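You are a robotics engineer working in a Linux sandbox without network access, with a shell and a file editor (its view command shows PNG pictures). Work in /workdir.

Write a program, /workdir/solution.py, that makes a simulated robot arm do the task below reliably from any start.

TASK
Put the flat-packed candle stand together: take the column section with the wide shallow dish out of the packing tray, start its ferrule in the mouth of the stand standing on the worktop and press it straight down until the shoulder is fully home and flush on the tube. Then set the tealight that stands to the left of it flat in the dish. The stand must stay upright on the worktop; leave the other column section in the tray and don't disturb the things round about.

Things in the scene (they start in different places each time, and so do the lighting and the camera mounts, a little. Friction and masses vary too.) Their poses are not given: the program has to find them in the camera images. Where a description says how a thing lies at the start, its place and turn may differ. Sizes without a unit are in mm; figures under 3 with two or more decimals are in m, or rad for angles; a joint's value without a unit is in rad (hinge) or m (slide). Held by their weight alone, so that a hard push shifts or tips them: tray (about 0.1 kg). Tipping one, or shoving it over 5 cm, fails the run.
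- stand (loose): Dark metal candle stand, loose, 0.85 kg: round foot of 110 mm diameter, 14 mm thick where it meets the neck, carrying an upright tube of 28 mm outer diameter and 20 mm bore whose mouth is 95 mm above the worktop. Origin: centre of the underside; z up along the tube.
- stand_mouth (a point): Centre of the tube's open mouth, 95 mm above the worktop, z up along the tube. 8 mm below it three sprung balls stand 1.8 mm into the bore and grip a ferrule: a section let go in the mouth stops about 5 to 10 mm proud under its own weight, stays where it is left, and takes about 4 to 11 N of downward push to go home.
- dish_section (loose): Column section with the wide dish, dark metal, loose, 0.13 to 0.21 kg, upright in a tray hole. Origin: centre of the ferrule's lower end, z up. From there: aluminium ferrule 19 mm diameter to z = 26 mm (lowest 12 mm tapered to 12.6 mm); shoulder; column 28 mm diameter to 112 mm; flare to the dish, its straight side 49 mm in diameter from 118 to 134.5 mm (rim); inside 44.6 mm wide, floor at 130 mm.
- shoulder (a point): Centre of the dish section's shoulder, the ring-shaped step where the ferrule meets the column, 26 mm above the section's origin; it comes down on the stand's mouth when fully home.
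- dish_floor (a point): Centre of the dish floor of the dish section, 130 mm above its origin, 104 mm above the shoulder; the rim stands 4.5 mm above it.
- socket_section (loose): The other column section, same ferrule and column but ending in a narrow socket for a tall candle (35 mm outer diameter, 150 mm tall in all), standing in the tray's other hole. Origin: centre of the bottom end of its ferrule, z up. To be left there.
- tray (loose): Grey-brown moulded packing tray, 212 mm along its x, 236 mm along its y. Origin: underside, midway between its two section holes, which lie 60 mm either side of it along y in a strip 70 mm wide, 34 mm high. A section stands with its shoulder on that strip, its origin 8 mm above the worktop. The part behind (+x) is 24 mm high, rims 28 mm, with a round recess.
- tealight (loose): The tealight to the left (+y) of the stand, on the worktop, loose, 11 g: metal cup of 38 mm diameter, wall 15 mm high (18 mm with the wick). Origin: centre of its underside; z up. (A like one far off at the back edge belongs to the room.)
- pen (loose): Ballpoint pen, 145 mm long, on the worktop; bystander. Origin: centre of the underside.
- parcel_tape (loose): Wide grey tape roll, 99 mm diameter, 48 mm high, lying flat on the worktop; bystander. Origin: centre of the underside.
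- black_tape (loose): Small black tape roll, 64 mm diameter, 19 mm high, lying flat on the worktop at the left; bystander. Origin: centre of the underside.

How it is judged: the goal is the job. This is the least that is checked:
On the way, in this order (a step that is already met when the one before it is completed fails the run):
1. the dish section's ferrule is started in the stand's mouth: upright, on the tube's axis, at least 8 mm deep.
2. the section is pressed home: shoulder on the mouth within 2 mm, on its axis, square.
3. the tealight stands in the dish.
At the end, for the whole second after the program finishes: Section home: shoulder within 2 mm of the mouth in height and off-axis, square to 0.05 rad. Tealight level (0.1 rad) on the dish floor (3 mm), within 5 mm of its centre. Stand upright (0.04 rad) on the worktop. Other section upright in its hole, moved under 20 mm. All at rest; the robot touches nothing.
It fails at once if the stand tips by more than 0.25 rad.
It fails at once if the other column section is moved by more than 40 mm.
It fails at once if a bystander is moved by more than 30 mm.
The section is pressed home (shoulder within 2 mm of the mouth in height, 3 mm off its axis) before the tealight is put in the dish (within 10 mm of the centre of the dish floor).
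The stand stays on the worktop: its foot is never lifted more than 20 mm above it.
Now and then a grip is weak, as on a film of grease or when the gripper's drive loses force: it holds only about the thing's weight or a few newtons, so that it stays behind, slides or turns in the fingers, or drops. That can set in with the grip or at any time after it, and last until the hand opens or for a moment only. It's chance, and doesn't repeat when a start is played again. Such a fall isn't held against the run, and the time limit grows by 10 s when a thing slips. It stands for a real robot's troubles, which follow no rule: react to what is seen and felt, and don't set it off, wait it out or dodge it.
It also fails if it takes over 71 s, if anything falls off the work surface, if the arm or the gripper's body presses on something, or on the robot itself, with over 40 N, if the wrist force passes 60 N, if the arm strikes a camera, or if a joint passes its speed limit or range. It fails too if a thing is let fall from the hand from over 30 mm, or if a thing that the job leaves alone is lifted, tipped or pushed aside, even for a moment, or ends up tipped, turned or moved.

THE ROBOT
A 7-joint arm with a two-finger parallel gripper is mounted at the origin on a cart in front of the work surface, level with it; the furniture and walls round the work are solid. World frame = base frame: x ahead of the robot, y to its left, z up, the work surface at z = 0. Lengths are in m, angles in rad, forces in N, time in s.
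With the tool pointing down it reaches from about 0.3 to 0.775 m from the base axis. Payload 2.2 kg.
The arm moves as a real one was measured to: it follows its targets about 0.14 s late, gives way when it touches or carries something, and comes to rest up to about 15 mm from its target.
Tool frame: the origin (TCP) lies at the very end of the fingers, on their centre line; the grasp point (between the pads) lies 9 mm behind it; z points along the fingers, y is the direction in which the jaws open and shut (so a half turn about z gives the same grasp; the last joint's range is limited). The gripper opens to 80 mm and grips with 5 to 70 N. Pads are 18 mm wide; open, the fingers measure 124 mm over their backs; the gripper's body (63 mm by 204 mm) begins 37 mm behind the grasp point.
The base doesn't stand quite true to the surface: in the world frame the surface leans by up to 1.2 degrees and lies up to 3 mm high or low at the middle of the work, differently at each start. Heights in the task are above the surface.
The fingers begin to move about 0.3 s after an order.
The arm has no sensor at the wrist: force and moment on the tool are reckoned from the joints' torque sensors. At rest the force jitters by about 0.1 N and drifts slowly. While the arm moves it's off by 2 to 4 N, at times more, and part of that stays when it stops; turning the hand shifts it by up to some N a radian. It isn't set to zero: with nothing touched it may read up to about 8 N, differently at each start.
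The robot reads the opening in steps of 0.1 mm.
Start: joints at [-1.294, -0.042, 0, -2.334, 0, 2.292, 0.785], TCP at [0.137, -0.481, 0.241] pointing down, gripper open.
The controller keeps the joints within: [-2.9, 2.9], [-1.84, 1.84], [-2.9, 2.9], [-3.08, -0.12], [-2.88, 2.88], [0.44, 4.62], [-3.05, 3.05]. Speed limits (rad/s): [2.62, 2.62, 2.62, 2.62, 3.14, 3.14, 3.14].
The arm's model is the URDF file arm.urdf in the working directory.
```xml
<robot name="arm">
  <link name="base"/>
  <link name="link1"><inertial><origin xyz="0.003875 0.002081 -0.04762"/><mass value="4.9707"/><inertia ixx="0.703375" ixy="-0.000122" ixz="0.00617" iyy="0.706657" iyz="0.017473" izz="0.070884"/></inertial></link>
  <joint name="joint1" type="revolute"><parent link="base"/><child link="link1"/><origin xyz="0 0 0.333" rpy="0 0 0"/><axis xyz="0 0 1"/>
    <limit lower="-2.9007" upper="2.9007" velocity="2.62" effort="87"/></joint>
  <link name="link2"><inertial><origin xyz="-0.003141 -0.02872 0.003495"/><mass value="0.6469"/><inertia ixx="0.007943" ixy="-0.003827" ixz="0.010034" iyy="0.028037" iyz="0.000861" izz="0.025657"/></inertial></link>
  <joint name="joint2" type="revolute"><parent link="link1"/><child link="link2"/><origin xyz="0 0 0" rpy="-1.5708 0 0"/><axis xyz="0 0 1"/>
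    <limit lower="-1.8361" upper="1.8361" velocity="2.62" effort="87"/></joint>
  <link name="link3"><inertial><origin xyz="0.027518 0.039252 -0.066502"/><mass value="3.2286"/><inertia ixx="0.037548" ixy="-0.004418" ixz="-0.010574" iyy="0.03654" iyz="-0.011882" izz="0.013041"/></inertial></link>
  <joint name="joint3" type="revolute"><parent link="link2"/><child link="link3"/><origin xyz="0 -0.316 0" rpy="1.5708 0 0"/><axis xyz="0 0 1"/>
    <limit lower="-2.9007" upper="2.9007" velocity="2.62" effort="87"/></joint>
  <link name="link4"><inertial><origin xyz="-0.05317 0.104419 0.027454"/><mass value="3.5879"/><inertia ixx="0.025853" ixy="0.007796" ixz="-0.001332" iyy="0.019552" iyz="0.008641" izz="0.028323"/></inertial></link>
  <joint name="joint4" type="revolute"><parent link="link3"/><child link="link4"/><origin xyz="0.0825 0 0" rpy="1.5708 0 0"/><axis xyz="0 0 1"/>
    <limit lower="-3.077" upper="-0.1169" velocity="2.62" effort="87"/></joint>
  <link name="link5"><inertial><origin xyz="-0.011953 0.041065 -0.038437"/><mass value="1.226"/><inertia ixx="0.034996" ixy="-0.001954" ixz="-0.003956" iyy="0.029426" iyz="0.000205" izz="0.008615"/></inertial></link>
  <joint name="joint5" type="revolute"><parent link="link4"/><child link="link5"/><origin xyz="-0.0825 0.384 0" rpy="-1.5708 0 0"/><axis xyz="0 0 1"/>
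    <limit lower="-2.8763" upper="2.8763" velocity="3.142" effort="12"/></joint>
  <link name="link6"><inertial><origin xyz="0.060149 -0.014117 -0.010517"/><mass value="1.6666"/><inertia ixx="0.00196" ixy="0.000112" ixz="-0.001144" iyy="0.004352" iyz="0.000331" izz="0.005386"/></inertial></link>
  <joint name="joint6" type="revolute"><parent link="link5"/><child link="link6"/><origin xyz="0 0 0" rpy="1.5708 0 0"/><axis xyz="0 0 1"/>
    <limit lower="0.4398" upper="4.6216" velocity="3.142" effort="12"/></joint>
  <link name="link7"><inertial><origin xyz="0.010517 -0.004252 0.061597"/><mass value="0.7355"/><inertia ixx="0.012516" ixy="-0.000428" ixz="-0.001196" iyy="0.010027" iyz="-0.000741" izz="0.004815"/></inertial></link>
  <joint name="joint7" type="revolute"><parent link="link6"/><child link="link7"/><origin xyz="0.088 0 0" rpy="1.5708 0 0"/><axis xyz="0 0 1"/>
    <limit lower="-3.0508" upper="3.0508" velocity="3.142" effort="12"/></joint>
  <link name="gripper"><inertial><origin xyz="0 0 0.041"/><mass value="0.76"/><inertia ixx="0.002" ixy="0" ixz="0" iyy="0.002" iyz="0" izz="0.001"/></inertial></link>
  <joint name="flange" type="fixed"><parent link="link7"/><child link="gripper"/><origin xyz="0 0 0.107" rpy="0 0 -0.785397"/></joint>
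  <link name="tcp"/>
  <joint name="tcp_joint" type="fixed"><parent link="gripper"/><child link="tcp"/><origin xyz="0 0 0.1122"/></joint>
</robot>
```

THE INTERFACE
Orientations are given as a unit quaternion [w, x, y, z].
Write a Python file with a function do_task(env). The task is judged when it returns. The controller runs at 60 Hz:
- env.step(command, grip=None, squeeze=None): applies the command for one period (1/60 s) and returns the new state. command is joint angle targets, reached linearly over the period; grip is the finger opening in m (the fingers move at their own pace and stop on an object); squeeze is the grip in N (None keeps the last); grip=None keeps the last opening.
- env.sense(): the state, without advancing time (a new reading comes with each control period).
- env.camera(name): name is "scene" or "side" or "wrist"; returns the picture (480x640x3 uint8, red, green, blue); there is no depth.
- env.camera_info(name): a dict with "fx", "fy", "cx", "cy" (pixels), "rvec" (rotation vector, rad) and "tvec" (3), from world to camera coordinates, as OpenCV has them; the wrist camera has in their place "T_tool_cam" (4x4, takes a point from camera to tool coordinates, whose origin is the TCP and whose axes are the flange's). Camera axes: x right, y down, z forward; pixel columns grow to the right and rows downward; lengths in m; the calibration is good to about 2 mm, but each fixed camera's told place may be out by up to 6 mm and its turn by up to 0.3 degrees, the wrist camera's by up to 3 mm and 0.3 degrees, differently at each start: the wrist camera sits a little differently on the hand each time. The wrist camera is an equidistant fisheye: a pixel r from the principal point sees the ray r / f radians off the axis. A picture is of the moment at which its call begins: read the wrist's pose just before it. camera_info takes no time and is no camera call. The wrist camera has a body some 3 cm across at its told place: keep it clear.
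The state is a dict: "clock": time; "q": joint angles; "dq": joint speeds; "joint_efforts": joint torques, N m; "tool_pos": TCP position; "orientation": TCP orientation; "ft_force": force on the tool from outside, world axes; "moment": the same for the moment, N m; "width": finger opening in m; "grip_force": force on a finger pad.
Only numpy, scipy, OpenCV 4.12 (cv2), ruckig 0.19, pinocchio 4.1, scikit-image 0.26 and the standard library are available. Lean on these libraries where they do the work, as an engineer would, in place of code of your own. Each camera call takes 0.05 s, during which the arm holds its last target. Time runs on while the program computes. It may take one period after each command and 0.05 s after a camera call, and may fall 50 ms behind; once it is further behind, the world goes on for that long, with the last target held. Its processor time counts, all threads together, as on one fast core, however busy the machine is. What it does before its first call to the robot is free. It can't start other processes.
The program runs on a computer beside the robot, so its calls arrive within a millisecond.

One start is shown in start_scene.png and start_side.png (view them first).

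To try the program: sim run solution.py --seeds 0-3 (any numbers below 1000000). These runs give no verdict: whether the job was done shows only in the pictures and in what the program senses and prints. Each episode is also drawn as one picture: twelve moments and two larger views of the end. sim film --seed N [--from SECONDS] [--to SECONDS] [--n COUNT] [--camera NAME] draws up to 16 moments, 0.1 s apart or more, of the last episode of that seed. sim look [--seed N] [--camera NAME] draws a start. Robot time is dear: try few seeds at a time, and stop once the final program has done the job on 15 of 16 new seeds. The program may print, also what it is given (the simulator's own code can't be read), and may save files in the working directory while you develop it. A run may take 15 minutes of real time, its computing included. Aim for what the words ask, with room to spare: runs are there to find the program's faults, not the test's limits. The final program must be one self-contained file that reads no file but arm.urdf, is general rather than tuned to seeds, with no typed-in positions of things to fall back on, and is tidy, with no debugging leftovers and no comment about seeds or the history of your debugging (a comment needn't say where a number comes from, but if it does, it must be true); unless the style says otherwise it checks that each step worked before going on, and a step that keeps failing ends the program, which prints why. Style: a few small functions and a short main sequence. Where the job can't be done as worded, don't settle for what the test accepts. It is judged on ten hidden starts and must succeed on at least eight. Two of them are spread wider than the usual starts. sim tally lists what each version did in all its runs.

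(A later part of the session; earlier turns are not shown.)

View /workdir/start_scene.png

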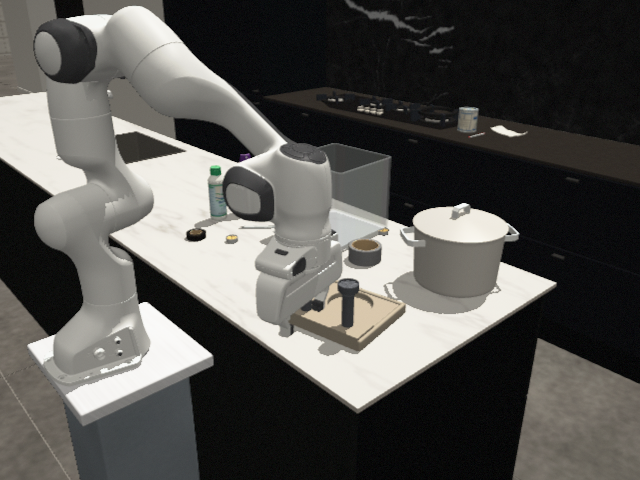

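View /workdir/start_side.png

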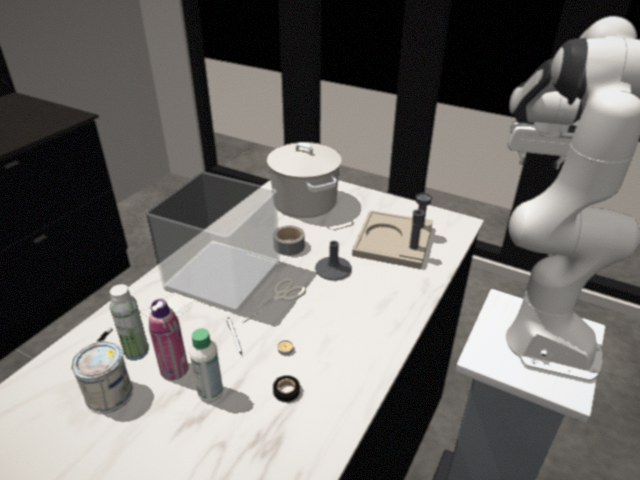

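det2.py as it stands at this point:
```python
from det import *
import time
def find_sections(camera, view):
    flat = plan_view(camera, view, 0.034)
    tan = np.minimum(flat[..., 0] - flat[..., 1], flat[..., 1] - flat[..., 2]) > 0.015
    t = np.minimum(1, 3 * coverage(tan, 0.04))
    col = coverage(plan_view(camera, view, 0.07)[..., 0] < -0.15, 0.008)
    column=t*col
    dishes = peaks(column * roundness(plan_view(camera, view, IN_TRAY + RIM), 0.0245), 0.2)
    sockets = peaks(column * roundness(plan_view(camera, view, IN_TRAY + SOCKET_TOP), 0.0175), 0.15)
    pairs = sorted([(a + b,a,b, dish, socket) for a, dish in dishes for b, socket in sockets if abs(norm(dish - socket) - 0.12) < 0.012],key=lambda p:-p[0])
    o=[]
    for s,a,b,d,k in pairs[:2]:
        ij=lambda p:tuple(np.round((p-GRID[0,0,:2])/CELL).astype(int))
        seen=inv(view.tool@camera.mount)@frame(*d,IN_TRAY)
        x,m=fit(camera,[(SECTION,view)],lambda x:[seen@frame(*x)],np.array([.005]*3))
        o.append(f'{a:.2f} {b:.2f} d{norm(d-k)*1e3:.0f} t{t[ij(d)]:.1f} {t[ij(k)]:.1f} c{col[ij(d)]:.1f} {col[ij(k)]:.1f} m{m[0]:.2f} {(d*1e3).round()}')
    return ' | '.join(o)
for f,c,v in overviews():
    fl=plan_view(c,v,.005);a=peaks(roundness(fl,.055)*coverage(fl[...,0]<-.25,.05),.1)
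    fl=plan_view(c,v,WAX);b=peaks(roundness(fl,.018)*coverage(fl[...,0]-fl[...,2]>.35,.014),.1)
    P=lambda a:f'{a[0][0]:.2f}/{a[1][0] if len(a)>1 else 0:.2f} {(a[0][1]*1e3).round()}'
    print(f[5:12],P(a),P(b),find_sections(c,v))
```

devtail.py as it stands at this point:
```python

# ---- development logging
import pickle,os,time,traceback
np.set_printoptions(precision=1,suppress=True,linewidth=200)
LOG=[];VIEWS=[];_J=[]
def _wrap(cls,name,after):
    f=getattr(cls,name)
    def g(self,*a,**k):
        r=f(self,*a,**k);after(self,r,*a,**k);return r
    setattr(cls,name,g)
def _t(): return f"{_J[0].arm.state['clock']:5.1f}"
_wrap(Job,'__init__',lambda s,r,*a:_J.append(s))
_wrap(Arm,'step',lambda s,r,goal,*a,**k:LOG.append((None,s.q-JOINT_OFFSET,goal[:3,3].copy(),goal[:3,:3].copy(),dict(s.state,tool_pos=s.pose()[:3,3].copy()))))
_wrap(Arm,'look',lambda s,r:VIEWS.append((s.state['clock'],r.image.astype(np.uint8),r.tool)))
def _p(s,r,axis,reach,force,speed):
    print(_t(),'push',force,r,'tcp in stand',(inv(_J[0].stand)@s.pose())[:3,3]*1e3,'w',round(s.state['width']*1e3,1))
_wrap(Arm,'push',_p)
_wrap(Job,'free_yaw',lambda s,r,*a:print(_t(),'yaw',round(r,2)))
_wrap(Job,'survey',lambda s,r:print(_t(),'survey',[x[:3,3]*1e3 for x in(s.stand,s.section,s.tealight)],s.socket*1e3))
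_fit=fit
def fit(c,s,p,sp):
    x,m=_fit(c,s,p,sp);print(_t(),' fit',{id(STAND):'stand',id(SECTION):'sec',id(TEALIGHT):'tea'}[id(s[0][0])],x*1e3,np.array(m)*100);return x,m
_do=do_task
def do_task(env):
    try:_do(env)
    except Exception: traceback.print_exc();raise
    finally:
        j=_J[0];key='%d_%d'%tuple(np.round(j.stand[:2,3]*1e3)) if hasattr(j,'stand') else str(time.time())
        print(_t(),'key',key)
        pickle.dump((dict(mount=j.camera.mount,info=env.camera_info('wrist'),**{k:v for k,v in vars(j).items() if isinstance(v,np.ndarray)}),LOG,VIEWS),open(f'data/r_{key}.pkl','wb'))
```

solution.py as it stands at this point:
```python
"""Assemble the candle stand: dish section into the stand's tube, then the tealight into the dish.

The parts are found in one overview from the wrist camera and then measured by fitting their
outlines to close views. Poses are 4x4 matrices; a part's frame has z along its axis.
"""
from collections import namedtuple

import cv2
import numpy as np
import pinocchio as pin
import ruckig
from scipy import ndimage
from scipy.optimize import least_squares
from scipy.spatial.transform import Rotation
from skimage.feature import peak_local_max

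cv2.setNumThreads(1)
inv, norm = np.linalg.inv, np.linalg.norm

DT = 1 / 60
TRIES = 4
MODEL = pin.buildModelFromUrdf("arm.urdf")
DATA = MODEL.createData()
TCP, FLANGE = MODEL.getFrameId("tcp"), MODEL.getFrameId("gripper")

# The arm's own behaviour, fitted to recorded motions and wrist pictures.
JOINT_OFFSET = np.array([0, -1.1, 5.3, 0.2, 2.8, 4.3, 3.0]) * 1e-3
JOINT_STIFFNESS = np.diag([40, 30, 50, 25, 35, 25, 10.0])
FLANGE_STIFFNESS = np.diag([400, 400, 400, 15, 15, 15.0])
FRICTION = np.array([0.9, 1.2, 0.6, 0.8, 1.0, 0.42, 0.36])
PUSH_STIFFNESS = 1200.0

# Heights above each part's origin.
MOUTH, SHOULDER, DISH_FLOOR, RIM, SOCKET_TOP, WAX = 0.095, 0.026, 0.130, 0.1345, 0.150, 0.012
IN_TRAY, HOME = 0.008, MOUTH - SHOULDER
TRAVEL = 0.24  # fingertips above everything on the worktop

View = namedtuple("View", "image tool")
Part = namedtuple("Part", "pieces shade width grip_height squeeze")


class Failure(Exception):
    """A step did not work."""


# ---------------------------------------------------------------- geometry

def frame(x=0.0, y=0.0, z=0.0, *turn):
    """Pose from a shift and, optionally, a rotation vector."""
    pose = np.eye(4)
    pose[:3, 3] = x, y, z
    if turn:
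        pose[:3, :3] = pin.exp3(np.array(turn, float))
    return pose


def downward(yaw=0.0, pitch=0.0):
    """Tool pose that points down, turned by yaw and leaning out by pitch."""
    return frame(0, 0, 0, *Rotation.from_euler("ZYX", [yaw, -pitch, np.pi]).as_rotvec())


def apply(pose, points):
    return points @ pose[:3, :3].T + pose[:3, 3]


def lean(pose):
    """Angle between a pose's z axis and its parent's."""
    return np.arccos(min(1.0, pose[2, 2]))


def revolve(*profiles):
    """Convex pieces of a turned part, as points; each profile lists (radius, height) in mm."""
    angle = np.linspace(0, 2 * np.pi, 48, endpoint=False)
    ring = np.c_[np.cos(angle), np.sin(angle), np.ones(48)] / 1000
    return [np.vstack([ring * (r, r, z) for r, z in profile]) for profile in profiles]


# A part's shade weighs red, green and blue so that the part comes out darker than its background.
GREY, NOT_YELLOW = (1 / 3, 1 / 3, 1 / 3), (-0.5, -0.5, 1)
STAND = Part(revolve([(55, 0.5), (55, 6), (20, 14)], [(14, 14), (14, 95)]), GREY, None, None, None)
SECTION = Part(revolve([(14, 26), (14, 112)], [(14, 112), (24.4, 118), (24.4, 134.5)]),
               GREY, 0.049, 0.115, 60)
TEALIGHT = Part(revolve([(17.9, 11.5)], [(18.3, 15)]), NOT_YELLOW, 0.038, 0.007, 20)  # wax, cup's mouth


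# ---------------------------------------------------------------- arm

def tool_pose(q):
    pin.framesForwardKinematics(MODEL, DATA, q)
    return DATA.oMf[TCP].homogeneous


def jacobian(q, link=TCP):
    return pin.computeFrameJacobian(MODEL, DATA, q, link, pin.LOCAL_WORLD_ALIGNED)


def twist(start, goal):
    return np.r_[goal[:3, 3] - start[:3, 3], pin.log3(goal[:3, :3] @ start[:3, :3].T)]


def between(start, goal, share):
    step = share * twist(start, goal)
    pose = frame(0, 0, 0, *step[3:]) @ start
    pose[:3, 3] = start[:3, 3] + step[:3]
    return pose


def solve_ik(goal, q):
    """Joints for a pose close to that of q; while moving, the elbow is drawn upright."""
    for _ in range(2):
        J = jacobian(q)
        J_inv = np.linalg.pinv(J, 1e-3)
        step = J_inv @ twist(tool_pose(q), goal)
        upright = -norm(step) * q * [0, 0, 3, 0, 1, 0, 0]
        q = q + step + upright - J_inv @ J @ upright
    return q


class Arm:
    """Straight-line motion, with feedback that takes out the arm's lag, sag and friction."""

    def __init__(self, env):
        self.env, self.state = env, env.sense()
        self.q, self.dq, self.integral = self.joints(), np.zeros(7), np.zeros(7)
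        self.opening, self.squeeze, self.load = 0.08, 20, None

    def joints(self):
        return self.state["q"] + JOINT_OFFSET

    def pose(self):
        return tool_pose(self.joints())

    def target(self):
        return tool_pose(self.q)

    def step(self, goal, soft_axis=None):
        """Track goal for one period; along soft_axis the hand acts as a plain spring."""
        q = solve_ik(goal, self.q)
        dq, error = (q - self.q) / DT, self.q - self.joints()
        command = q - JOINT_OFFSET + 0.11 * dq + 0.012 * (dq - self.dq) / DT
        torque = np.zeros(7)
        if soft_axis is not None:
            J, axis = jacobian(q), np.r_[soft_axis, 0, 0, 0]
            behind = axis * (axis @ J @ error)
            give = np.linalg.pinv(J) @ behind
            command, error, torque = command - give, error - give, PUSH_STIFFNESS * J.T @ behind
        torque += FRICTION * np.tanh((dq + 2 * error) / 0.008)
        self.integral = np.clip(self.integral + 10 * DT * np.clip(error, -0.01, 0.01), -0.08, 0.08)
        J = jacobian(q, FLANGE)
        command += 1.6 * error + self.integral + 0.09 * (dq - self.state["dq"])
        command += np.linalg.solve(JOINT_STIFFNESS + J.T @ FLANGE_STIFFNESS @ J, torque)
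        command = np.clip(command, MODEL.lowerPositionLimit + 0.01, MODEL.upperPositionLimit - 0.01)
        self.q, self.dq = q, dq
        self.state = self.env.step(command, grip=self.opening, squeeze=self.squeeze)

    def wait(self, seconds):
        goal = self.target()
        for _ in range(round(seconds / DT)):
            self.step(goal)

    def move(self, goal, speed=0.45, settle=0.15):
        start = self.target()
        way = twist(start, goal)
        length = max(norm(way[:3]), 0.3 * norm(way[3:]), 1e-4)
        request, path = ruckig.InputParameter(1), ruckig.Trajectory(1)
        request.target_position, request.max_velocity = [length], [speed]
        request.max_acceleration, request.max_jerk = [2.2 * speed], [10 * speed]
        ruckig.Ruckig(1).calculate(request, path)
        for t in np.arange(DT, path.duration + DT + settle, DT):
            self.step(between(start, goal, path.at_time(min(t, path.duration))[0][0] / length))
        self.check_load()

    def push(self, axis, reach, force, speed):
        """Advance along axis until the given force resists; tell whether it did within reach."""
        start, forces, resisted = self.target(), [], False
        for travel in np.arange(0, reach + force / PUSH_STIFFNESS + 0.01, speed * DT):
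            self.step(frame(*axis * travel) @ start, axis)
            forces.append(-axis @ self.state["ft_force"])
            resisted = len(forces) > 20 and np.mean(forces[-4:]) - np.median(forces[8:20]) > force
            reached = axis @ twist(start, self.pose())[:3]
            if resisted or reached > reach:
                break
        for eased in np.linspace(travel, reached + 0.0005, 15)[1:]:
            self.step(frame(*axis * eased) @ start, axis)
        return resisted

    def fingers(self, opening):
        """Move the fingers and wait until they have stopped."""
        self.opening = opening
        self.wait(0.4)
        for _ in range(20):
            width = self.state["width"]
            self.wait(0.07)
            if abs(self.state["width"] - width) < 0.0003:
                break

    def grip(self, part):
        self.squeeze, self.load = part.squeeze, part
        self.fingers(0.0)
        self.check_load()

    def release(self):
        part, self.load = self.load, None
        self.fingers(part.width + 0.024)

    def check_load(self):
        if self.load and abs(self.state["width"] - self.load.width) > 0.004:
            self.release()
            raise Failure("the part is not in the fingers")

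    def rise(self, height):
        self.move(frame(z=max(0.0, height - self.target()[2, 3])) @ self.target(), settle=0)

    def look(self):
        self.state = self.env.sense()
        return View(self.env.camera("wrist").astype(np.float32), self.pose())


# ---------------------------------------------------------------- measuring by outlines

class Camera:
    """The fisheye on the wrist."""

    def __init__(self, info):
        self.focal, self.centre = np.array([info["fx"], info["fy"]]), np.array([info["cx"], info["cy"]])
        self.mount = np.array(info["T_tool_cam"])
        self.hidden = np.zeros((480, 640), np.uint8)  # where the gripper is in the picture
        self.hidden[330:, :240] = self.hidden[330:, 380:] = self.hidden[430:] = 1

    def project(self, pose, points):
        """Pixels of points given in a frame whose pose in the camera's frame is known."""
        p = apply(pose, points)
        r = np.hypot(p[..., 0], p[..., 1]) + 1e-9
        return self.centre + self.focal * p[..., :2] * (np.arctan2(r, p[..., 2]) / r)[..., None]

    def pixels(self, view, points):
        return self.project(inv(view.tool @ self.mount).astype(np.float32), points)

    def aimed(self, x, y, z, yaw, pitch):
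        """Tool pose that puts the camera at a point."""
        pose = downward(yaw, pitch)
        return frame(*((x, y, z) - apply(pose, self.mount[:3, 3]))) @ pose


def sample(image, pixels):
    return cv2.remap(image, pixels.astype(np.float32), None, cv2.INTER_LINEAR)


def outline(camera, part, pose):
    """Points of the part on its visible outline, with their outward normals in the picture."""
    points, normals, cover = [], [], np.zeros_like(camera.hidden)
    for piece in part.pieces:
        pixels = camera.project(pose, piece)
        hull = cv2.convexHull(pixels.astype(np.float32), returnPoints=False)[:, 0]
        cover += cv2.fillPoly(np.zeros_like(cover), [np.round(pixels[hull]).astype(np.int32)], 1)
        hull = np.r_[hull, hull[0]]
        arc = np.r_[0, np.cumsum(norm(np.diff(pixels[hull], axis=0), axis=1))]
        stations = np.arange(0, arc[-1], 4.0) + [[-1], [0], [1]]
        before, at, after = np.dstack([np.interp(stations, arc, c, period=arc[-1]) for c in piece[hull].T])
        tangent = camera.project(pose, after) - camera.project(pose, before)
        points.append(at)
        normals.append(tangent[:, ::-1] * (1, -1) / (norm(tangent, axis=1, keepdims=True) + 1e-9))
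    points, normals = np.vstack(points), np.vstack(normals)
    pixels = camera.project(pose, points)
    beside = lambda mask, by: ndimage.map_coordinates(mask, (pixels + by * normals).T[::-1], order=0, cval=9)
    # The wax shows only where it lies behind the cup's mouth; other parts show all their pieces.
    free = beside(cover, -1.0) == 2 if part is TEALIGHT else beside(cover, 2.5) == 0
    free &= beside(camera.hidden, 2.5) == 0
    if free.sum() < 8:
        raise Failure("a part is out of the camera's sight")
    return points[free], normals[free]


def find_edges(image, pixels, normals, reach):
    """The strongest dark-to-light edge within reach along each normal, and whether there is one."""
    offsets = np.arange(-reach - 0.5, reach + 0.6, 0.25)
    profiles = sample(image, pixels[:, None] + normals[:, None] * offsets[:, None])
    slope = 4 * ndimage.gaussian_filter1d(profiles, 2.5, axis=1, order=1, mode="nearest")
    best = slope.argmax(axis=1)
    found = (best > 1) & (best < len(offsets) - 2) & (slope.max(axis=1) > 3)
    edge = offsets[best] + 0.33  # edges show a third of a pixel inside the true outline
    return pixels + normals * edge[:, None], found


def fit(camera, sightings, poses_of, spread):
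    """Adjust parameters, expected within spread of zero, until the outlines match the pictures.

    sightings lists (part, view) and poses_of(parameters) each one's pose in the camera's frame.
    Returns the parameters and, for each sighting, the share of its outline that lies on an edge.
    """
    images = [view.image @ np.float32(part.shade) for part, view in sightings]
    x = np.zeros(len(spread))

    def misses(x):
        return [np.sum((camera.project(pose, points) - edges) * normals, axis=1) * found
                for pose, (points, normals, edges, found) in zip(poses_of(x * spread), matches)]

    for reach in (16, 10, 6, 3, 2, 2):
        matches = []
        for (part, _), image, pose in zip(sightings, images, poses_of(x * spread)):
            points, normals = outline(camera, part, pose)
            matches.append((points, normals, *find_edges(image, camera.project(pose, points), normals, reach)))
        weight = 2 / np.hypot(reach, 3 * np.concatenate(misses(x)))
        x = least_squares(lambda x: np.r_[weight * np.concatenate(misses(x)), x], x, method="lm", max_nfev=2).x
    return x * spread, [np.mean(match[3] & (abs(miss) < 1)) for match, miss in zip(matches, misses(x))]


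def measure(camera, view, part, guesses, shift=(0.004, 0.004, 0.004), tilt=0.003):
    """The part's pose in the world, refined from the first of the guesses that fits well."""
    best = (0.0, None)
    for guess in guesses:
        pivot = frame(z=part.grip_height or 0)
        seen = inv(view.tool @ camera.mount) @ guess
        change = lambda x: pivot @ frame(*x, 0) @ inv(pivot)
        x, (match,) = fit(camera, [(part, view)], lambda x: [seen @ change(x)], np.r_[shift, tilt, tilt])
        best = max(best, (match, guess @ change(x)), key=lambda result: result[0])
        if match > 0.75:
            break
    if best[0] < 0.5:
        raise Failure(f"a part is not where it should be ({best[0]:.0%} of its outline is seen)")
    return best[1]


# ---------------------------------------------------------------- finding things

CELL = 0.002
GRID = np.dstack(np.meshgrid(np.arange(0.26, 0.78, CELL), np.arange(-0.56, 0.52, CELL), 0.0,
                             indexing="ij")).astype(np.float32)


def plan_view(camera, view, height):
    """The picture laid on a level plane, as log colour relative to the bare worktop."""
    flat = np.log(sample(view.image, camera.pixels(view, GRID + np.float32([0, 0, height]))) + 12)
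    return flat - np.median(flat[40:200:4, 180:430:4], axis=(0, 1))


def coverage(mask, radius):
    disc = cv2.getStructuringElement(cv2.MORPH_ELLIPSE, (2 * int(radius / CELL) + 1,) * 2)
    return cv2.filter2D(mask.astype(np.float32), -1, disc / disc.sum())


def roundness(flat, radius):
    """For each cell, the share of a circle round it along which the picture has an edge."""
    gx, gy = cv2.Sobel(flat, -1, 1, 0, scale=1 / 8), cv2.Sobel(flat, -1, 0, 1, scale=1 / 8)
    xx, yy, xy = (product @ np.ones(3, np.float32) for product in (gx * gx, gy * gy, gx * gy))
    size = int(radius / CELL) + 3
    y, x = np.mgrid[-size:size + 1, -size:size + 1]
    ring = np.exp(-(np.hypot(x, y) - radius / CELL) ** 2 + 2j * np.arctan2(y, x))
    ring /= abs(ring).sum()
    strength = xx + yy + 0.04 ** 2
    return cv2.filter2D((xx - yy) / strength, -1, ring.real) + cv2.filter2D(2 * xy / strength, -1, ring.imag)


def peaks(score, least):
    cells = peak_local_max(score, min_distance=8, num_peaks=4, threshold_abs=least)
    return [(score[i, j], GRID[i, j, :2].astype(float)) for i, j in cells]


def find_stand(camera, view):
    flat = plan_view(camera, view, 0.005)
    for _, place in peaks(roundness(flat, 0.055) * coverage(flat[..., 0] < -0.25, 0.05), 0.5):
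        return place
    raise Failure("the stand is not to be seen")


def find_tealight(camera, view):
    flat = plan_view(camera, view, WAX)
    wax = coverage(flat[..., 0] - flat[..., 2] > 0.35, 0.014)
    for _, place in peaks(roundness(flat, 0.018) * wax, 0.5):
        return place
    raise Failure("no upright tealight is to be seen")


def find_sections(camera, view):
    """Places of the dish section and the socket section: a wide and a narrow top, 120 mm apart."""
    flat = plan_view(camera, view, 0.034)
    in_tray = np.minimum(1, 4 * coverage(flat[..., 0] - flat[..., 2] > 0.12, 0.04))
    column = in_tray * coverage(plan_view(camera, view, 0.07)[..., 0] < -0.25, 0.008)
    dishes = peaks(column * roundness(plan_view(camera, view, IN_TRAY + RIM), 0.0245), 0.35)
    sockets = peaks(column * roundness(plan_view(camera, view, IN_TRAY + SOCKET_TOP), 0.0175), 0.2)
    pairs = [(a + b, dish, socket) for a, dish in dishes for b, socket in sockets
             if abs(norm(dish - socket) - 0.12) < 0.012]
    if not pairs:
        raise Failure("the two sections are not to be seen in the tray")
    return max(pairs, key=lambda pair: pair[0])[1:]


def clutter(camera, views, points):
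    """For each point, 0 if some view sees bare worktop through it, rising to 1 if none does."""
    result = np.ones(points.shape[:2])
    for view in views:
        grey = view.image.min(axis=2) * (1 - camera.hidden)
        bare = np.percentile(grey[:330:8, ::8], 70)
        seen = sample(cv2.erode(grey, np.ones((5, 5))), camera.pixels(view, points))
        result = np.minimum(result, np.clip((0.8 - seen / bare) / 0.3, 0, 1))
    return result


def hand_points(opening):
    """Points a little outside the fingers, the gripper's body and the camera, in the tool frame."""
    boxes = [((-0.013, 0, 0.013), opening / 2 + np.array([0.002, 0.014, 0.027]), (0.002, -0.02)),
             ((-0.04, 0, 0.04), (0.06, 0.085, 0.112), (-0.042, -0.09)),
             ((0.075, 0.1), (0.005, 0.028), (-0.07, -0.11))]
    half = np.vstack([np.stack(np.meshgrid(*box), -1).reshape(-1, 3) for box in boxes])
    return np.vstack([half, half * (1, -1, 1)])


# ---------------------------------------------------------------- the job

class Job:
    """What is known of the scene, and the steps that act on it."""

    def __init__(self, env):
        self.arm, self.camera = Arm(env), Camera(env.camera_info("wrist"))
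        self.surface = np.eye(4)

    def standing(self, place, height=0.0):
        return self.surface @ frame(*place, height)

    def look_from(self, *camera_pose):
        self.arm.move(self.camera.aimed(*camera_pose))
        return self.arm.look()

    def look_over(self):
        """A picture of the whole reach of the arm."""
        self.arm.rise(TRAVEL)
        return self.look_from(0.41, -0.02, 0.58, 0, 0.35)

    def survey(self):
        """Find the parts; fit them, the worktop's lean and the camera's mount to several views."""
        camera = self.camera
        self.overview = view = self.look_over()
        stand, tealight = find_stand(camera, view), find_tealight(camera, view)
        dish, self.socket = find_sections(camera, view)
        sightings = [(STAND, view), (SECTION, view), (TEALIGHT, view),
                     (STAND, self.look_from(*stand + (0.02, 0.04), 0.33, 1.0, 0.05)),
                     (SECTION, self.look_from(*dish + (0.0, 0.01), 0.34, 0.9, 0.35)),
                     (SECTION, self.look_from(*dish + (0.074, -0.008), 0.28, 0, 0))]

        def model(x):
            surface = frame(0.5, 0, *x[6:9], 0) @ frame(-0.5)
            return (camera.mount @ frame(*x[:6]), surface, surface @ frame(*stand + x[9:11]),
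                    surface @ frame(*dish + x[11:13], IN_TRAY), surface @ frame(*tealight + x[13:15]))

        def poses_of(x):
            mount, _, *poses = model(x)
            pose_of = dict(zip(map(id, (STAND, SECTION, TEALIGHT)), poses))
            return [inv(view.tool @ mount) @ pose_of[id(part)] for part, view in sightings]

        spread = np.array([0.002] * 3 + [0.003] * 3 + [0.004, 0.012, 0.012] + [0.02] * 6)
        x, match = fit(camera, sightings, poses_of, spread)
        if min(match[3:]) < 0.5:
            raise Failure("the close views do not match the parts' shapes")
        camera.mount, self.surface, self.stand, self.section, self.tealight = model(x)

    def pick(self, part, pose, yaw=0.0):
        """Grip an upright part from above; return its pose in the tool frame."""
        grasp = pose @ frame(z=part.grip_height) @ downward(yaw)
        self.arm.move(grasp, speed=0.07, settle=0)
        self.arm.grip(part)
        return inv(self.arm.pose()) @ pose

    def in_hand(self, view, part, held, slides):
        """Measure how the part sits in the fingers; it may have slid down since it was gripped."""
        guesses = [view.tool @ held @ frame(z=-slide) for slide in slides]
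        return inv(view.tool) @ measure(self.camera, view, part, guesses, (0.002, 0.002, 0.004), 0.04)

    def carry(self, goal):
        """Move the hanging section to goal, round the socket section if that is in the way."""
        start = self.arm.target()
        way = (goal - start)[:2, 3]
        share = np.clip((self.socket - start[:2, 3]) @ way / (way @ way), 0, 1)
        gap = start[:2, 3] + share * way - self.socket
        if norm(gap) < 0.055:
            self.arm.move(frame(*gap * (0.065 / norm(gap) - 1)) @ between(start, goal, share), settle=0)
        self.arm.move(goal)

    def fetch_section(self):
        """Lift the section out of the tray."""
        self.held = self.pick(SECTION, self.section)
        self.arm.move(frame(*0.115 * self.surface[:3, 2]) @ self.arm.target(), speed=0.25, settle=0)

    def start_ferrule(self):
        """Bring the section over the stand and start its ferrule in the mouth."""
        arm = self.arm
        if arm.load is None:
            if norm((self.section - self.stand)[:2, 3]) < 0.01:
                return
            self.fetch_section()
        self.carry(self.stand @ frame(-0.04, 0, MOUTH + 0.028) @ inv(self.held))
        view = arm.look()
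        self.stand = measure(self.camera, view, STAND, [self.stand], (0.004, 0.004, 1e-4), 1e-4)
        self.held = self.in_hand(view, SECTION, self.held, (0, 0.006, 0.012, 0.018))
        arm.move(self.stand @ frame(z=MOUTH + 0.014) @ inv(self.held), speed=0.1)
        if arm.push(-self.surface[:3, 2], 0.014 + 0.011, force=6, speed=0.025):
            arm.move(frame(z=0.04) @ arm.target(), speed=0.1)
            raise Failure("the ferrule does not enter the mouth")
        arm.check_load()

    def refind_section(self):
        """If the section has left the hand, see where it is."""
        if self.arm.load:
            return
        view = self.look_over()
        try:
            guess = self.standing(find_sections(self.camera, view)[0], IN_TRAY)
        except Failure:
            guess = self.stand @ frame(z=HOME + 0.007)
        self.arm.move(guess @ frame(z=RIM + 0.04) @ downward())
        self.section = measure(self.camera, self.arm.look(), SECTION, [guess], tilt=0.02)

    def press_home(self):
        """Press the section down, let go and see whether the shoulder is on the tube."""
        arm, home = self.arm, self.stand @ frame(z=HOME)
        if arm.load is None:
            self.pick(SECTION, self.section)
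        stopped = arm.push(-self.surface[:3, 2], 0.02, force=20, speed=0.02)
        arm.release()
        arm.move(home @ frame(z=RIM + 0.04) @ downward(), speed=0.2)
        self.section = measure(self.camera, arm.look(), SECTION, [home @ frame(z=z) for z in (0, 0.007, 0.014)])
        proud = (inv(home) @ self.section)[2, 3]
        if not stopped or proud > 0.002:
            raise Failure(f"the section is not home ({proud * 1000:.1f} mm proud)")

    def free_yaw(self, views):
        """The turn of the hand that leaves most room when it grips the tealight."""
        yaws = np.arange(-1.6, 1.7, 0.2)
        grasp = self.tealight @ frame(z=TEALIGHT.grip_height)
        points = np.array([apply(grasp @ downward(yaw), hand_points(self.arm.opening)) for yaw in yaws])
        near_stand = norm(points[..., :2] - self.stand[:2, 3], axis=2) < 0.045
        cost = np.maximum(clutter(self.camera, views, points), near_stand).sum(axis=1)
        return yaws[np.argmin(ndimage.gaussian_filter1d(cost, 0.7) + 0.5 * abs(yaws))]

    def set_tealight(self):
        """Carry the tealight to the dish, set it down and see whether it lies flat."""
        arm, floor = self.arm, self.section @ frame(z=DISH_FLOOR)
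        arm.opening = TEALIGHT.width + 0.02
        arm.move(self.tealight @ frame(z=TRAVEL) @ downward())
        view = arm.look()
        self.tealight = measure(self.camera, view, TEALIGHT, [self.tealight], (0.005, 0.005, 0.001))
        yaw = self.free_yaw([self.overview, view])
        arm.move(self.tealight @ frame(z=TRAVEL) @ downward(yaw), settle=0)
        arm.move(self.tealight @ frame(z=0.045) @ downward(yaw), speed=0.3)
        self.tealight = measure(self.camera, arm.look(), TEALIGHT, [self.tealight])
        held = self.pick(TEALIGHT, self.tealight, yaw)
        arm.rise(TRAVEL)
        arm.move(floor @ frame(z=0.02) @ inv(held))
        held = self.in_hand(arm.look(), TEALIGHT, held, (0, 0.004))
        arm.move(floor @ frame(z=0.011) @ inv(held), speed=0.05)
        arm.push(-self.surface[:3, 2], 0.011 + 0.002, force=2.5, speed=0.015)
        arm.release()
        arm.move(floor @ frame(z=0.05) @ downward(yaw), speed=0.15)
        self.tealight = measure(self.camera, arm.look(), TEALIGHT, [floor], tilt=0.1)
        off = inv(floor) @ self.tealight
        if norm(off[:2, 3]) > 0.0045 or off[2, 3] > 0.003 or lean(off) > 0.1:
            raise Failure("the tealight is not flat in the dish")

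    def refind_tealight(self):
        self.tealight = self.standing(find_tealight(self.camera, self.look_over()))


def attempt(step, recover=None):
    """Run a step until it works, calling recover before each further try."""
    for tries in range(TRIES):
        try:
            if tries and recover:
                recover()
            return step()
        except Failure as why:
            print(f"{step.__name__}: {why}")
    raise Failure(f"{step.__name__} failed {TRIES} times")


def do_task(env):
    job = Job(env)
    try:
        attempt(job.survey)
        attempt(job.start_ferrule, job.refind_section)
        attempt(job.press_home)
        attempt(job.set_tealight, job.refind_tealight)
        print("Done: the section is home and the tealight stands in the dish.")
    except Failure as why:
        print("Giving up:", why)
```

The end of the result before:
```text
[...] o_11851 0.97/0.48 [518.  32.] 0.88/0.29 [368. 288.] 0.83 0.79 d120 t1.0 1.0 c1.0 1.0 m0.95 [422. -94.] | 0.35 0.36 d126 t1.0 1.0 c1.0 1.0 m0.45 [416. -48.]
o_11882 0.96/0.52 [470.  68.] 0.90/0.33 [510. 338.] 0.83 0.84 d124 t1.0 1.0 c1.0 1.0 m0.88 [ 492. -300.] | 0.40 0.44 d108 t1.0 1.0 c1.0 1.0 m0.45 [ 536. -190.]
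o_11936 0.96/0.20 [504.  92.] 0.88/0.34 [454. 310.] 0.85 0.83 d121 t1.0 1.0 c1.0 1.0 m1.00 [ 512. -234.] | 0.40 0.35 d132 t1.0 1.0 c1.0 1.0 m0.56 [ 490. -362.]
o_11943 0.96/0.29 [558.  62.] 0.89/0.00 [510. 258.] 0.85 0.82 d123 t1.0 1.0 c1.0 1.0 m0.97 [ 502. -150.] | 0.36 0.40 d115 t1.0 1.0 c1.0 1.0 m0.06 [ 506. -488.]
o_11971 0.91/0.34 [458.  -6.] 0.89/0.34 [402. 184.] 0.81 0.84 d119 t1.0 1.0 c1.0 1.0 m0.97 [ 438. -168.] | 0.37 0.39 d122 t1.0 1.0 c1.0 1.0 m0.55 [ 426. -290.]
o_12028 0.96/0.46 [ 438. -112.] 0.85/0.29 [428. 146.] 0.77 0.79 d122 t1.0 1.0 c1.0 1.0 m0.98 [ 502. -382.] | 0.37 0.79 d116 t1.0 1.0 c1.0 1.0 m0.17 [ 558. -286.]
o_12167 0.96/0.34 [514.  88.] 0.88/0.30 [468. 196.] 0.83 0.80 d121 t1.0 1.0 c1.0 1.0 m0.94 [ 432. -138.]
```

```bash
cd /workdir; python3 - <<'E'
s=open('solution.py').read()
def rep(a,b):
    global s
    assert s.count(a)==1,a
    s=s.replace(a,b)
def between(a,b,new):
    global s
    i=s.index(a);j=s.index(b,i);s=s[:i]+new+s[j:]
between('    in_tray = np.minimum','    dishes =','''    tan = np.minimum(flat[..., 0] - flat[..., 1], flat[..., 1] - flat[..., 2]) > 0.015
    column = np.minimum(1, 3 * coverage(tan, 0.04))
    column *= coverage(plan_view(camera, view, 0.07)[..., 0] < -0.15, 0.008)
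''')
rep("0.0245), 0.35)","0.0245), 0.45)");rep("0.0175), 0.2)","0.0175), 0.25)");rep("- 0.12) < 0.012]","- 0.12) < 0.014]");rep("num_peaks=4","num_peaks=8")
rep('''    def step(self, goal, soft_axis=None):
        """Track goal for one period; along soft_axis the hand acts as a plain spring."""''','''    def step(self, goal, soft_axis=None, force=0.0):
        """Track goal for one period; along soft_axis the hand acts as a spring preloaded by force."""''')
rep('''            behind = axis * (axis @ J @ error)
            give = np.linalg.pinv(J) @ behind
            command, error, torque = command - give, error - give, PUSH_STIFFNESS * J.T @ behind
''','''            behind = axis @ J @ error
            give = np.linalg.pinv(J) @ axis * behind
            command, error = command - give, error - give
            torque = J.T @ axis * (PUSH_STIFFNESS * behind + force)
''')
between('        for travel in np.arange(0, reach','    def fingers','''        for t in np.arange(0, (reach + force / PUSH_STIFFNESS + 0.01) / speed, DT):
            travel = speed * (t - 0.06 * np.tanh(t / 0.06))
            self.step(frame(*axis * travel) @ start, axis)
            forces.append(-axis @ self.state["ft_force"])
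            resisted = len(forces) > 20 and np.mean(forces[-4:]) - np.median(forces[8:20]) > force
            reached = axis @ twist(start, self.pose())[:3]
            if resisted or reached > reach:
                break
        stop = frame(*axis * reached) @ start
        self.q, self.dq = solve_ik(stop, self.q), np.zeros(7)
        for preload in np.linspace(PUSH_STIFFNESS * (travel - reached), 1.0, 15 * resisted):
            self.step(stop, axis, preload)
        return resisted

''')
rep('''        self.opening, self.squeeze, self.load = 0.08, 20, None
''','''        self.opening, self.squeeze, self.load = 0.08, 20, None
        self.views = []
''')
rep('''        return View(self.env.camera("wrist").astype(np.float32), self.pose())
''','''        self.views.append(View(self.env.camera("wrist").astype(np.float32), self.pose()))
        return self.views[-1]
''')
between('def clutter','# ---------------------------------------------------------------- the job','''# ---------------------------------------------------------------- room for the hand

def lattice(*axes):
    return np.stack(np.meshgrid(*axes), -1).reshape(-1, 3)


def hull_points(q, opening):
    """Points in the world a little outside the fingers, the gripper's body, the camera and the wrist."""
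    half = np.vstack([lattice((-0.013, 0, 0.013), opening / 2 + np.array([0.003, 0.014, 0.027]), (0, -0.02)),
                      lattice((-0.038, 0, 0.038), (0.03, 0.06, 0.085, 0.11), (-0.042, -0.09)),
                      lattice((0.075, 0.098), (0.005, 0.028), (-0.07, -0.11))])
    points = [apply(tool_pose(q), np.vstack([half, half * (1, -1, 1)]))]
    ball = np.delete(lattice(*[(-1, 0, 1)] * 3), 13, axis=0)
    ball = 0.056 * ball / norm(ball, axis=1, keepdims=True)
    for joint, centre in ((5, (0, 0, 0)), (5, (0, 0.07, 0)), (7, (0, 0, 0)), (7, (0, 0, 0.07))):
        points.append(apply(DATA.oMi[joint].homogeneous, ball + centre))
    return np.vstack(points)


def clutter(camera, views, points):
    """For each point, 0 if some view sees bare worktop through it or under it; up to 1 if none does."""
    result = 1.0 * (points[..., 2] < TRAVEL) * (points[..., 0] > GRID[0, 0, 0] + 0.04)
    for view in views:
        grey = view.image.min(axis=2) * (1 - camera.hidden)
        dark = (0.8 - cv2.erode(grey, np.ones((5, 5))) / np.percentile(grey[:330:8, ::8], 70)) / 0.6
        for share in (0, 0.33, 0.67, 1):
            seen = 1 - sample(1 - np.clip(dark, 0, 1), camera.pixels(view, points * (1, 1, share)))
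            result = np.minimum(result, seen ** 2)
    return result


def posture(goal, q):
    """The joints after a straight move from q to goal."""
    start = tool_pose(q)
    for share in np.linspace(0, 1, 6)[1:]:
        q = solve_ik(between(start, goal, share), q)
    return q


''')
between('    def pick(','    def in_hand','''    def roomiest(self, grasps, costs):
        """The grasp that keeps hand and wrist clearest of the things about, given each one's own cost."""
        arm = self.arm
        joints = np.array([posture(grasp, arm.q) for grasp in grasps])
        points = np.array([hull_points(q, arm.opening) for q in joints])
        costs = costs + clutter(self.camera, arm.views, points).sum(axis=1)
        for place, top in ((self.stand[:2, 3], HOME + RIM), (self.socket, IN_TRAY + SOCKET_TOP)):
            intrusion = np.maximum(0, 0.05 - norm(points[..., :2] - place, axis=2)) / 0.01
            costs += np.sum(intrusion ** 2 * (points[..., 2] < top + 0.015), axis=1)
        margin = np.minimum(joints - MODEL.lowerPositionLimit, MODEL.upperPositionLimit - joints).min(axis=1)
        return grasps[np.argmin(costs + 1000 * (margin < 0.12))]

    def pick(self, part, pose, grasp):
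        """Go down to the grasp and grip the part, which is at pose."""
        self.arm.move(pose @ grasp, speed=0.07, settle=0)
        self.arm.grip(part)
        self.held = inv(self.arm.pose()) @ pose

''')
between('    def in_hand','    def carry','''    def measure_held(self, view, slides):
        """Measure how the part sits in the fingers; it may have slid down since it was gripped."""
        guesses = [view.tool @ self.held @ frame(z=-slide) for slide in slides]
        self.held = inv(view.tool) @ measure(self.camera, view, self.arm.load, guesses, (0.002, 0.002, 0.004), 0.04)

''')
rep("self.held = self.pick(SECTION, self.section)","self.pick(SECTION, self.section, top_grasp(SECTION))")
rep("            self.pick(SECTION, self.section)\n","            self.pick(SECTION, self.section, top_grasp(SECTION))\n")
rep("self.held = self.in_hand(view, SECTION, self.held, (0, 0.006, 0.012, 0.018))","self.measure_held(view, (0, 0.006, 0.012, 0.018))")
rep("self.overview = view =","view =")
rep('''def posture(''','''def top_grasp(part, yaw=0.0, pitch=0.0):
    """Tool pose in an upright part's frame; a leaning hand stays higher by its pads' low corner."""
    return frame(z=part.grip_height + 0.008 * abs(np.sin(pitch))) @ downward(yaw, pitch)


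def posture(''')
between('    def free_yaw','        off = inv(floor)','''    def fetch_tealight(self):
        """Lift the tealight, with the hand turned and leaning to where there is room."""
        arm = self.arm
        arm.opening = TEALIGHT.width + 0.02
        arm.move(self.tealight @ frame(z=TRAVEL) @ downward())
        self.tealight = measure(self.camera, arm.look(), TEALIGHT, [self.tealight], (0.005, 0.005, 0.001))
        yaw, pitch, _ = lattice(np.arange(-1.6, 2.5, 0.2), (-0.25, 0, 0.25), 0).T
        grasps = [self.tealight @ top_grasp(TEALIGHT, *turn) for turn in zip(yaw, pitch)]
        grasp = self.roomiest(grasps, 0.3 * abs(yaw) + 5 * abs(pitch))
        in_part = inv(self.tealight) @ grasp
        arm.move(frame(z=TRAVEL) @ grasp, settle=0)
        arm.move(frame(z=0.04) @ grasp, speed=0.3)
        self.tealight = measure(self.camera, arm.look(), TEALIGHT, [self.tealight])
        self.pick(TEALIGHT, self.tealight, in_part)
        arm.rise(TRAVEL)

    def set_tealight(self):
        """Carry the tealight to the dish, set it down and see whether it lies flat."""
        arm, floor = self.arm, self.section @ frame(z=DISH_FLOOR)
        if arm.load is None:
            self.fetch_tealight()
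        arm.move(floor @ frame(z=0.022) @ inv(self.held))
        self.measure_held(arm.look(), (0, 0.004))
        arm.move(floor @ frame(z=0.011) @ inv(self.held), speed=0.05)
        arm.push(-self.surface[:3, 2], 0.011 + 0.002, force=2.5, speed=0.015)
        arm.release()
        arm.move(frame(z=0.045) @ arm.target(), speed=0.15)
        self.tealight = measure(self.camera, arm.look(), TEALIGHT, [floor], tilt=0.1)
''')
rep('''    def refind_tealight(self):
        self.tealight =''','''    def refind_tealight(self):
        if self.arm.load is None:
            self.tealight =''')
open('solution.py','w').write(s)
t=open('devtail.py').read()
t=t.replace("_wrap(Job,'free_yaw',lambda s,r,*a:print(_t(),'yaw',round(r,2)))","_wrap(Job,'roomiest',lambda s,r,*a:print(_t(),'yaw,pitch deg',Rotation.from_matrix(r[:3,:3]).as_euler('ZYX',degrees=True)[:2]))")
t=t.replace("    setattr(cls,name,g)","    g.__name__=name;setattr(cls,name,g)")
open('devtail.py','w').write(t)
E
rm data/r_17*; cat solution.py devtail.py > dev.py; sim run dev.py --seeds 9-16 | grep -v drawn
```

```text
seed 9: ran (42.52 s, 0.9 s of it while the program computed)
  peaks (forces smoothed over 0.04 s; joint_speed as a share of its limit): {'wrist_N': 20.57, 'joint_speed': 0.68}
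  printed:
      7.2  fit stand [-1.7 -0.2  1.  -1.5 -1.5  0.5  1.3 -8.2 11.4  0.2  3.3 -3.7  3.3 -0.4  1.7] [100.   97.6 100.  100.   97.3  98.1]
      7.2 survey [array([560.2,  39.3,   0.3]), array([ 454.4, -232.6,   11.8]), array([461.5, 297.7,  -0.7])] [ 374. -148.]
     12.2  fit stand [ 0.1 -0.1  0.  -0.   0. ] [100.]
     12.2  fit sec [-0.2 -0.  -0.  -0.3 -3.3] [94.7]
     14.6 push 6 False tcp in stand [  0.4  -0.1 198.6] w 48.1
     16.5 push 20 True tcp in stand [  0.4   0.1 183.8] w 48.1
     18.5  fit sec [-0.3 -0.   0.1 -0.   0.5] [86.4]
     20.0  fit tea [-0.2  0.7 -0.3  0.   0. ] [90.3]
     20.0 yaw,pitch deg [-0.   0.7]
     22.0  fit tea [-0.4  0.1  0.6  0.3  0. ] [98.7]
    set_tealight: the part is not in the fingers
     30.0  fit tea [-1.4 -1.4 -0.2  0.   0.1] [95.]
     30.0 yaw,pitch deg [-0.   0.7]
     32.2  fit tea [-0.4  0.1  0.4  0.5  0.3] [94.9]
     36.8  fit tea [-0.   0.4  0.2  6.3 -1.8] [98.9]
     39.1 push 2.5 True tcp in stand [  0.2  -0.1 205.5] w 36.5
     41.0  fit tea [ 0.2  0.1 -0.2  5.   0.8] [98.7]
    Done: the section is home and the tealight stands in the dish.
     41.0 key 560_39
seed 10: ran (31.72 s, 0.35 s of it while the program computed)
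  peaks (forces smoothed over 0.04 s; joint_speed as a share of its limit): {'wrist_N': 20.52, 'joint_speed': 0.67}
  printed:
      7.0  fit stand [ 0.7 -1.4 -1.2 -0.2  2.2  2.2  2.2  6.5 13.7  2.  -3.  -2.1 -1.2 -0.4 -4.4] [100.   97.5 100.  100.   63.9 100. ]
      7.0 survey [array([482. , -23. ,   2.3]), array([ 406. , -261.2,    9.8]), array([531.6, 197.6,   3.1])] [ 442. -374.]
     11.9  fit stand [ 0.   0.2  0.  -0.   0. ] [99.]
     11.9  fit sec [-0.1  0.4  0.1 -3.6 -1.2] [89.]
     14.4 push 6 False tcp in stand [ -0.   -0.4 198.6] w 48.1
     16.3 push 20 True tcp in stand [  0.2  -0.5 184. ] w 48.1
     18.2  fit sec [-0.4 -0.3  0.1  0.4 -0.4] [87.]
     19.7  fit tea [ 0.3  0.8 -0.1 -0.   0.1] [93.1]
     19.7 yaw,pitch deg [0.  0.8]
     21.7  fit tea [-0.2  0.1  0.5 -0.5 -0.5] [98.7]
     26.3  fit tea [ 0.4  0.5  0.6 -8.8 -9.6] [98.7]
     28.5 push 2.5 True tcp in stand [ -0.2  -0.9 205.7] w 36.5
     30.4  fit tea [  0.1  -0.2   0.3 -10.4  -6.9] [94.8]
    Done: the section is home and the tealight stands in the dish.
     30.4 key 482_-23
seed 11: ran (33.11 s, 0.42 s of it while the program computed)
  peaks (forces smoothed over 0.04 s; joint_speed as a share of its limit): {'wrist_N': 21.57, 'joint_speed': 0.67}
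  printed:
      7.2  fit stand [-1.3 -1.9 -0.5  0.6 -3.6 -0.7 -3.6 -6.8 -5.6  3.2  6.1  4.1  0.2  2.2  5. ] [ 88.9 100.  100.   92.8 100.  100. ]
      7.2 survey [array([411.2, 118.1,  -4.9]), array([ 444.1, -257.8,    5.8]), array([378.2, 229. ,  -5.9])] [ 426. -378.]
     12.5  fit stand [-0.2  0.4 -0.  -0.  -0. ] [95.9]
     12.5  fit sec [ 0.2  0.3  0.6 -3.9 -1.6] [97.3]
     15.0 push 6 False tcp in stand [  0.   -0.4 198.3] w 47.9
     16.9 push 20 True tcp in stand [  0.2  -0.3 183.6] w 47.9
     18.9  fit sec [-1.1  0.3 -3.7 -0.3 -1. ] [62.6]
     18.9  fit sec [-0.8  0.2 -7.4 -0.5 -1.3] [83.3]
     20.0  fit tea [-0.2  1.4 -0.3  0.  -0. ] [90.]
     20.0 yaw,pitch deg [68.8  0.2]
     23.2  fit tea [-0.6 -1.1 -1.2  0.6 -0.7] [97.4]
     27.5  fit tea [ -0.    0.4   0.8  11.8 -12.4] [98.8]
     29.8 push 2.5 True tcp in stand [  0.   -0.1 204.3] w 37.0
     31.7  fit tea [ -0.1   0.4  -0.   18.4 -15.9] [94.7]
    Done: the section is home and the tealight stands in the dish.
     31.7 key 411_119
seed 12: ran (32.03 s, 0.38 s of it while the program computed)
  peaks (forces smoothed over 0.04 s; joint_speed as a share of its limit): {'wrist_N': 22.06, 'joint_speed': 0.67}
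  printed:
      7.1  fit stand [ -0.7   0.8   1.6   1.6   2.3   0.1   1.1 -11.1 -13.    0.3  -1.6   1.    0.9  -0.8  -2.3] [100.   97.6 100.   99.   82.4 100. ]
      7.1 survey [array([504.3,  90.4,   0.2]), array([ 512.9, -233. ,   11.8]), array([453.2, 307.7,  -2.9])] [ 478. -350.]
     12.2  fit stand [-0.1 -0.2  0.   0.   0. ] [100.]
     12.2  fit sec [-0.1 -0.   0.2 -1.1 -2.8] [96.2]
     14.6 push 6 False tcp in stand [  0.2   0.  198.3] w 48.1
     16.6 push 20 True tcp in stand [  0.3   0.3 184. ] w 48.1
     18.5  fit sec [-0.6  0.2  0.2  0.4  0. ] [90.9]
     19.9  fit tea [-0.1  0.6  0.   0.   0.1] [96.7]
     19.9 yaw,pitch deg [ 0.  -0.7]
     21.9  fit tea [-0.1  0.2  0.9  0.5 -0.1] [98.7]
     26.5  fit tea [-0.2  0.2 -0.1  7.7 -2.2] [100.]
     28.7 push 2.5 True tcp in stand [  0.1   0.1 206.2] w 36.8
     30.6  fit tea [ 0.5 -0.   0.4  5.7 -1.2] [97.5]
    Done: the section is home and the tealight stands in the dish.
     30.6 key 504_90
seed 13: ran (31.56 s, 0.39 s of it while the program computed)
  peaks (forces smoothed over 0.04 s; joint_speed as a share of its limit): {'wrist_N': 20.87, 'joint_speed': 0.69}
  printed:
      6.8  fit stand [-1.8 -0.4  0.9 -1.4 -2.2 -1.5  2.2  3.7 10.  -0.8  3.6 -0.8  3.6 -1.7  0.8] [100.   94.7 100.   96.   72.6  98.1]
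      6.8 survey [array([557.2,  65.7,   1.8]), array([ 499.3, -146.4,    9.6]), array([508.3, 258.8,   3. ])] [ 440. -256.]
     11.8  fit stand [ 0.1 -0.2  0.  -0.   0. ] [100.]
     11.8  fit sec [ 0.1 -0.1  0.6  1.2 -0.2] [98.6]
     14.2 push 6 False tcp in stand [  0.    0.1 198. ] w 48.1
     16.1 push 20 True tcp in stand [  0.2   0.2 184.3] w 48.1
     18.1  fit sec [-0.6 -0.   0.3  1.6 -0.8] [80.]
     19.4  fit tea [ 0.5  0.6 -0.   0.   0.1] [91.5]
     19.4 yaw,pitch deg [0.  0.6]
     21.5  fit tea [-0.6  0.2  0.2  0.9 -0.5] [100.]
     26.0  fit tea [ 0.1  0.2  0.4 11.2 -8.1] [98.9]
     28.2 push 2.5 True tcp in stand [ -0.2  -0.1 205.6] w 36.0
     30.1  fit tea [ 0.2  0.1 -0.  16.1 -6.9] [97.5]
    Done: the section is home and the tealight stands in the dish.
     30.1 key 557_65
seed 14: ran (33.18 s, 0.45 s of it while the program computed)
  peaks (forces smoothed over 0.04 s; joint_speed as a share of its limit): {'wrist_N': 19.58, 'joint_speed': 0.68}
  printed:
      6.8  fit stand [-1.8 -1.2  0.  -0.   2.6  0.5 -0.1 -8.6 -9.6  1.7  0.3  2.3 -0.5  0.9 -0.3] [100.   97.4  96.2 100.  100.  100. ]
      6.8 survey [array([445.7, -59.7,  -0.1]), array([ 434.2, -246.5,    9.4]), array([572.9, 389.7,  -2.7])] [ 404. -364.]
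     11.7  fit stand [-0.1 -0.1 -0.  -0.  -0. ] [100.]
     11.7  fit sec [ 0.1 -0.   0.4 -0.6 -2.8] [93.3]
     14.2 push 6 False tcp in stand [  0.1  -0.1 198.2] w 48.1
     16.0 push 20 True tcp in stand [  0.2   0.1 183.6] w 48.1
     18.0  fit sec [-0.8  0.3 -0.   0.  -0.2] [91.7]
     19.9  fit tea [-0.2  0.9  0.  -0.   0.2] [95.]
     19.9 yaw,pitch deg [22.9 -0.3]
     22.5  fit tea [-0.1  0.1  1.2  0.3  0.1] [98.7]
     27.6  fit tea [  0.6   0.3  -2.7 -41.7 -28.6] [98.8]
     29.9 push 2.5 True tcp in stand [ -0.8   0.1 208.7] w 36.5
     31.8  fit tea [ 0.6  0.   0.3  4.5 -1.1] [94.9]
    Done: the section is home and the tealight stands in the dish.
     31.8 key 446_-60
seed 15: ran (31.93 s, 0.33 s of it while the program computed)
  peaks (forces smoothed over 0.04 s; joint_speed as a share of its limit): {'wrist_N': 20.66, 'joint_speed': 0.68}
  printed:
      7.0  fit stand [ 1.3  0.4  2.4  4.3  2.5  0.  -3.2 15.1 -3.7  1.9 -3.1  3.4 -4.4  2.6 -4.3] [100.  100.  100.  100.   87.1  99. ]
      7.0 survey [array([501.9,  52.9,  -2.4]), array([ 453.3, -240.5,    1. ]), array([404.6, 199.7,  -0.6])] [ 408. -342.]
     12.2  fit stand [ 0.   0.2 -0.  -0.  -0. ] [100.]
     12.2  fit sec [-0.1  0.2  0.1 -3.1 -2.4] [87.4]
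     14.6 push 6 False tcp in stand [  0.   -0.4 198.4] w 47.9
     16.5 push 20 True tcp in stand [  0.1  -0.3 183.8] w 47.9
     18.5  fit sec [-0.4 -0.  -0.2 -1.  -0.4] [89.]
     19.8  fit tea [ 0.3  1.1 -0.1  0.   0.1] [94.9]
     19.8 yaw,pitch deg [-0.  -0.2]
     21.9  fit tea [-0.5  0.2 -0.4  0.7  0.1] [98.7]
     26.4  fit tea [-0.3  0.3 -0.2  8.1  2.6] [98.7]
     28.6 push 2.5 True tcp in stand [  0.5  -0.3 205.3] w 36.7
     30.5  fit tea [ 0.3 -0.1 -0.5 13.3  3.5] [96.3]
    Done: the section is home and the tealight stands in the dish.
     30.5 key 502_53
seed 16: ran (42.05 s, 0.65 s of it while the program computed)
  peaks (forces smoothed over 0.04 s; joint_speed as a share of its limit): {'wrist_N': 20.65, 'joint_speed': 0.68}
  printed:
      6.8  fit stand [-0.4 -1.6  1.9  2.  -0.9 -0.5  3.2 -8.7  2.6  1.8  0.8 -0.6  2.8  0.  -2.8] [100.   90.2 100.  100.   79.7  98.2]
      6.8 survey [array([491.8, -29.2,   3.5]), array([ 523.4, -177.1,   12.7]), array([562. , 229.2,   1.1])] [ 518. -302.]
     11.6  fit stand [ 0.   0.1 -0.  -0.  -0. ] [100.]
     11.6  fit sec [-0.4  0.4 -0.5 -2.8 -2.6] [96.1]
     14.1 push 6 False tcp in stand [  0.5  -0.4 198.9] w 48.1
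     16.0 push 20 True tcp in stand [  0.7  -0.4 183.5] w 48.1
     17.9  fit sec [-0.2 -0.1  0.   0.2  0.3] [76.6]
     19.4  fit tea [-0.   1.  -0.3 -0.  -0. ] [93.1]
     19.4 yaw,pitch deg [11.5  0.2]
     21.8  fit tea [-0.5  0.2 -0.2 -0.  -0.8] [97.5]
    set_tealight: the part is not in the fingers
     29.7  fit tea [-2.5 -0.8 -0.3 -0.  -0.1] [89.8]
     29.7 yaw,pitch deg [-0.   0.1]
     31.8  fit tea [-0.4  0.2 -0.  -0.1 -0.6] [96.2]
     36.4  fit tea [ 0.2  0.6  0.5 -3.9 -8.6] [100.]
     38.7 push 2.5 True tcp in stand [  0.2  -0.6 204.9] w 36.5
     40.6  fit tea [ 0.2 -0.  -0.4 -7.9 -8.8] [96.2]
    Done: the section is home and the tealight stands in the dish.
     40.6 key 492_-29
8 run
```

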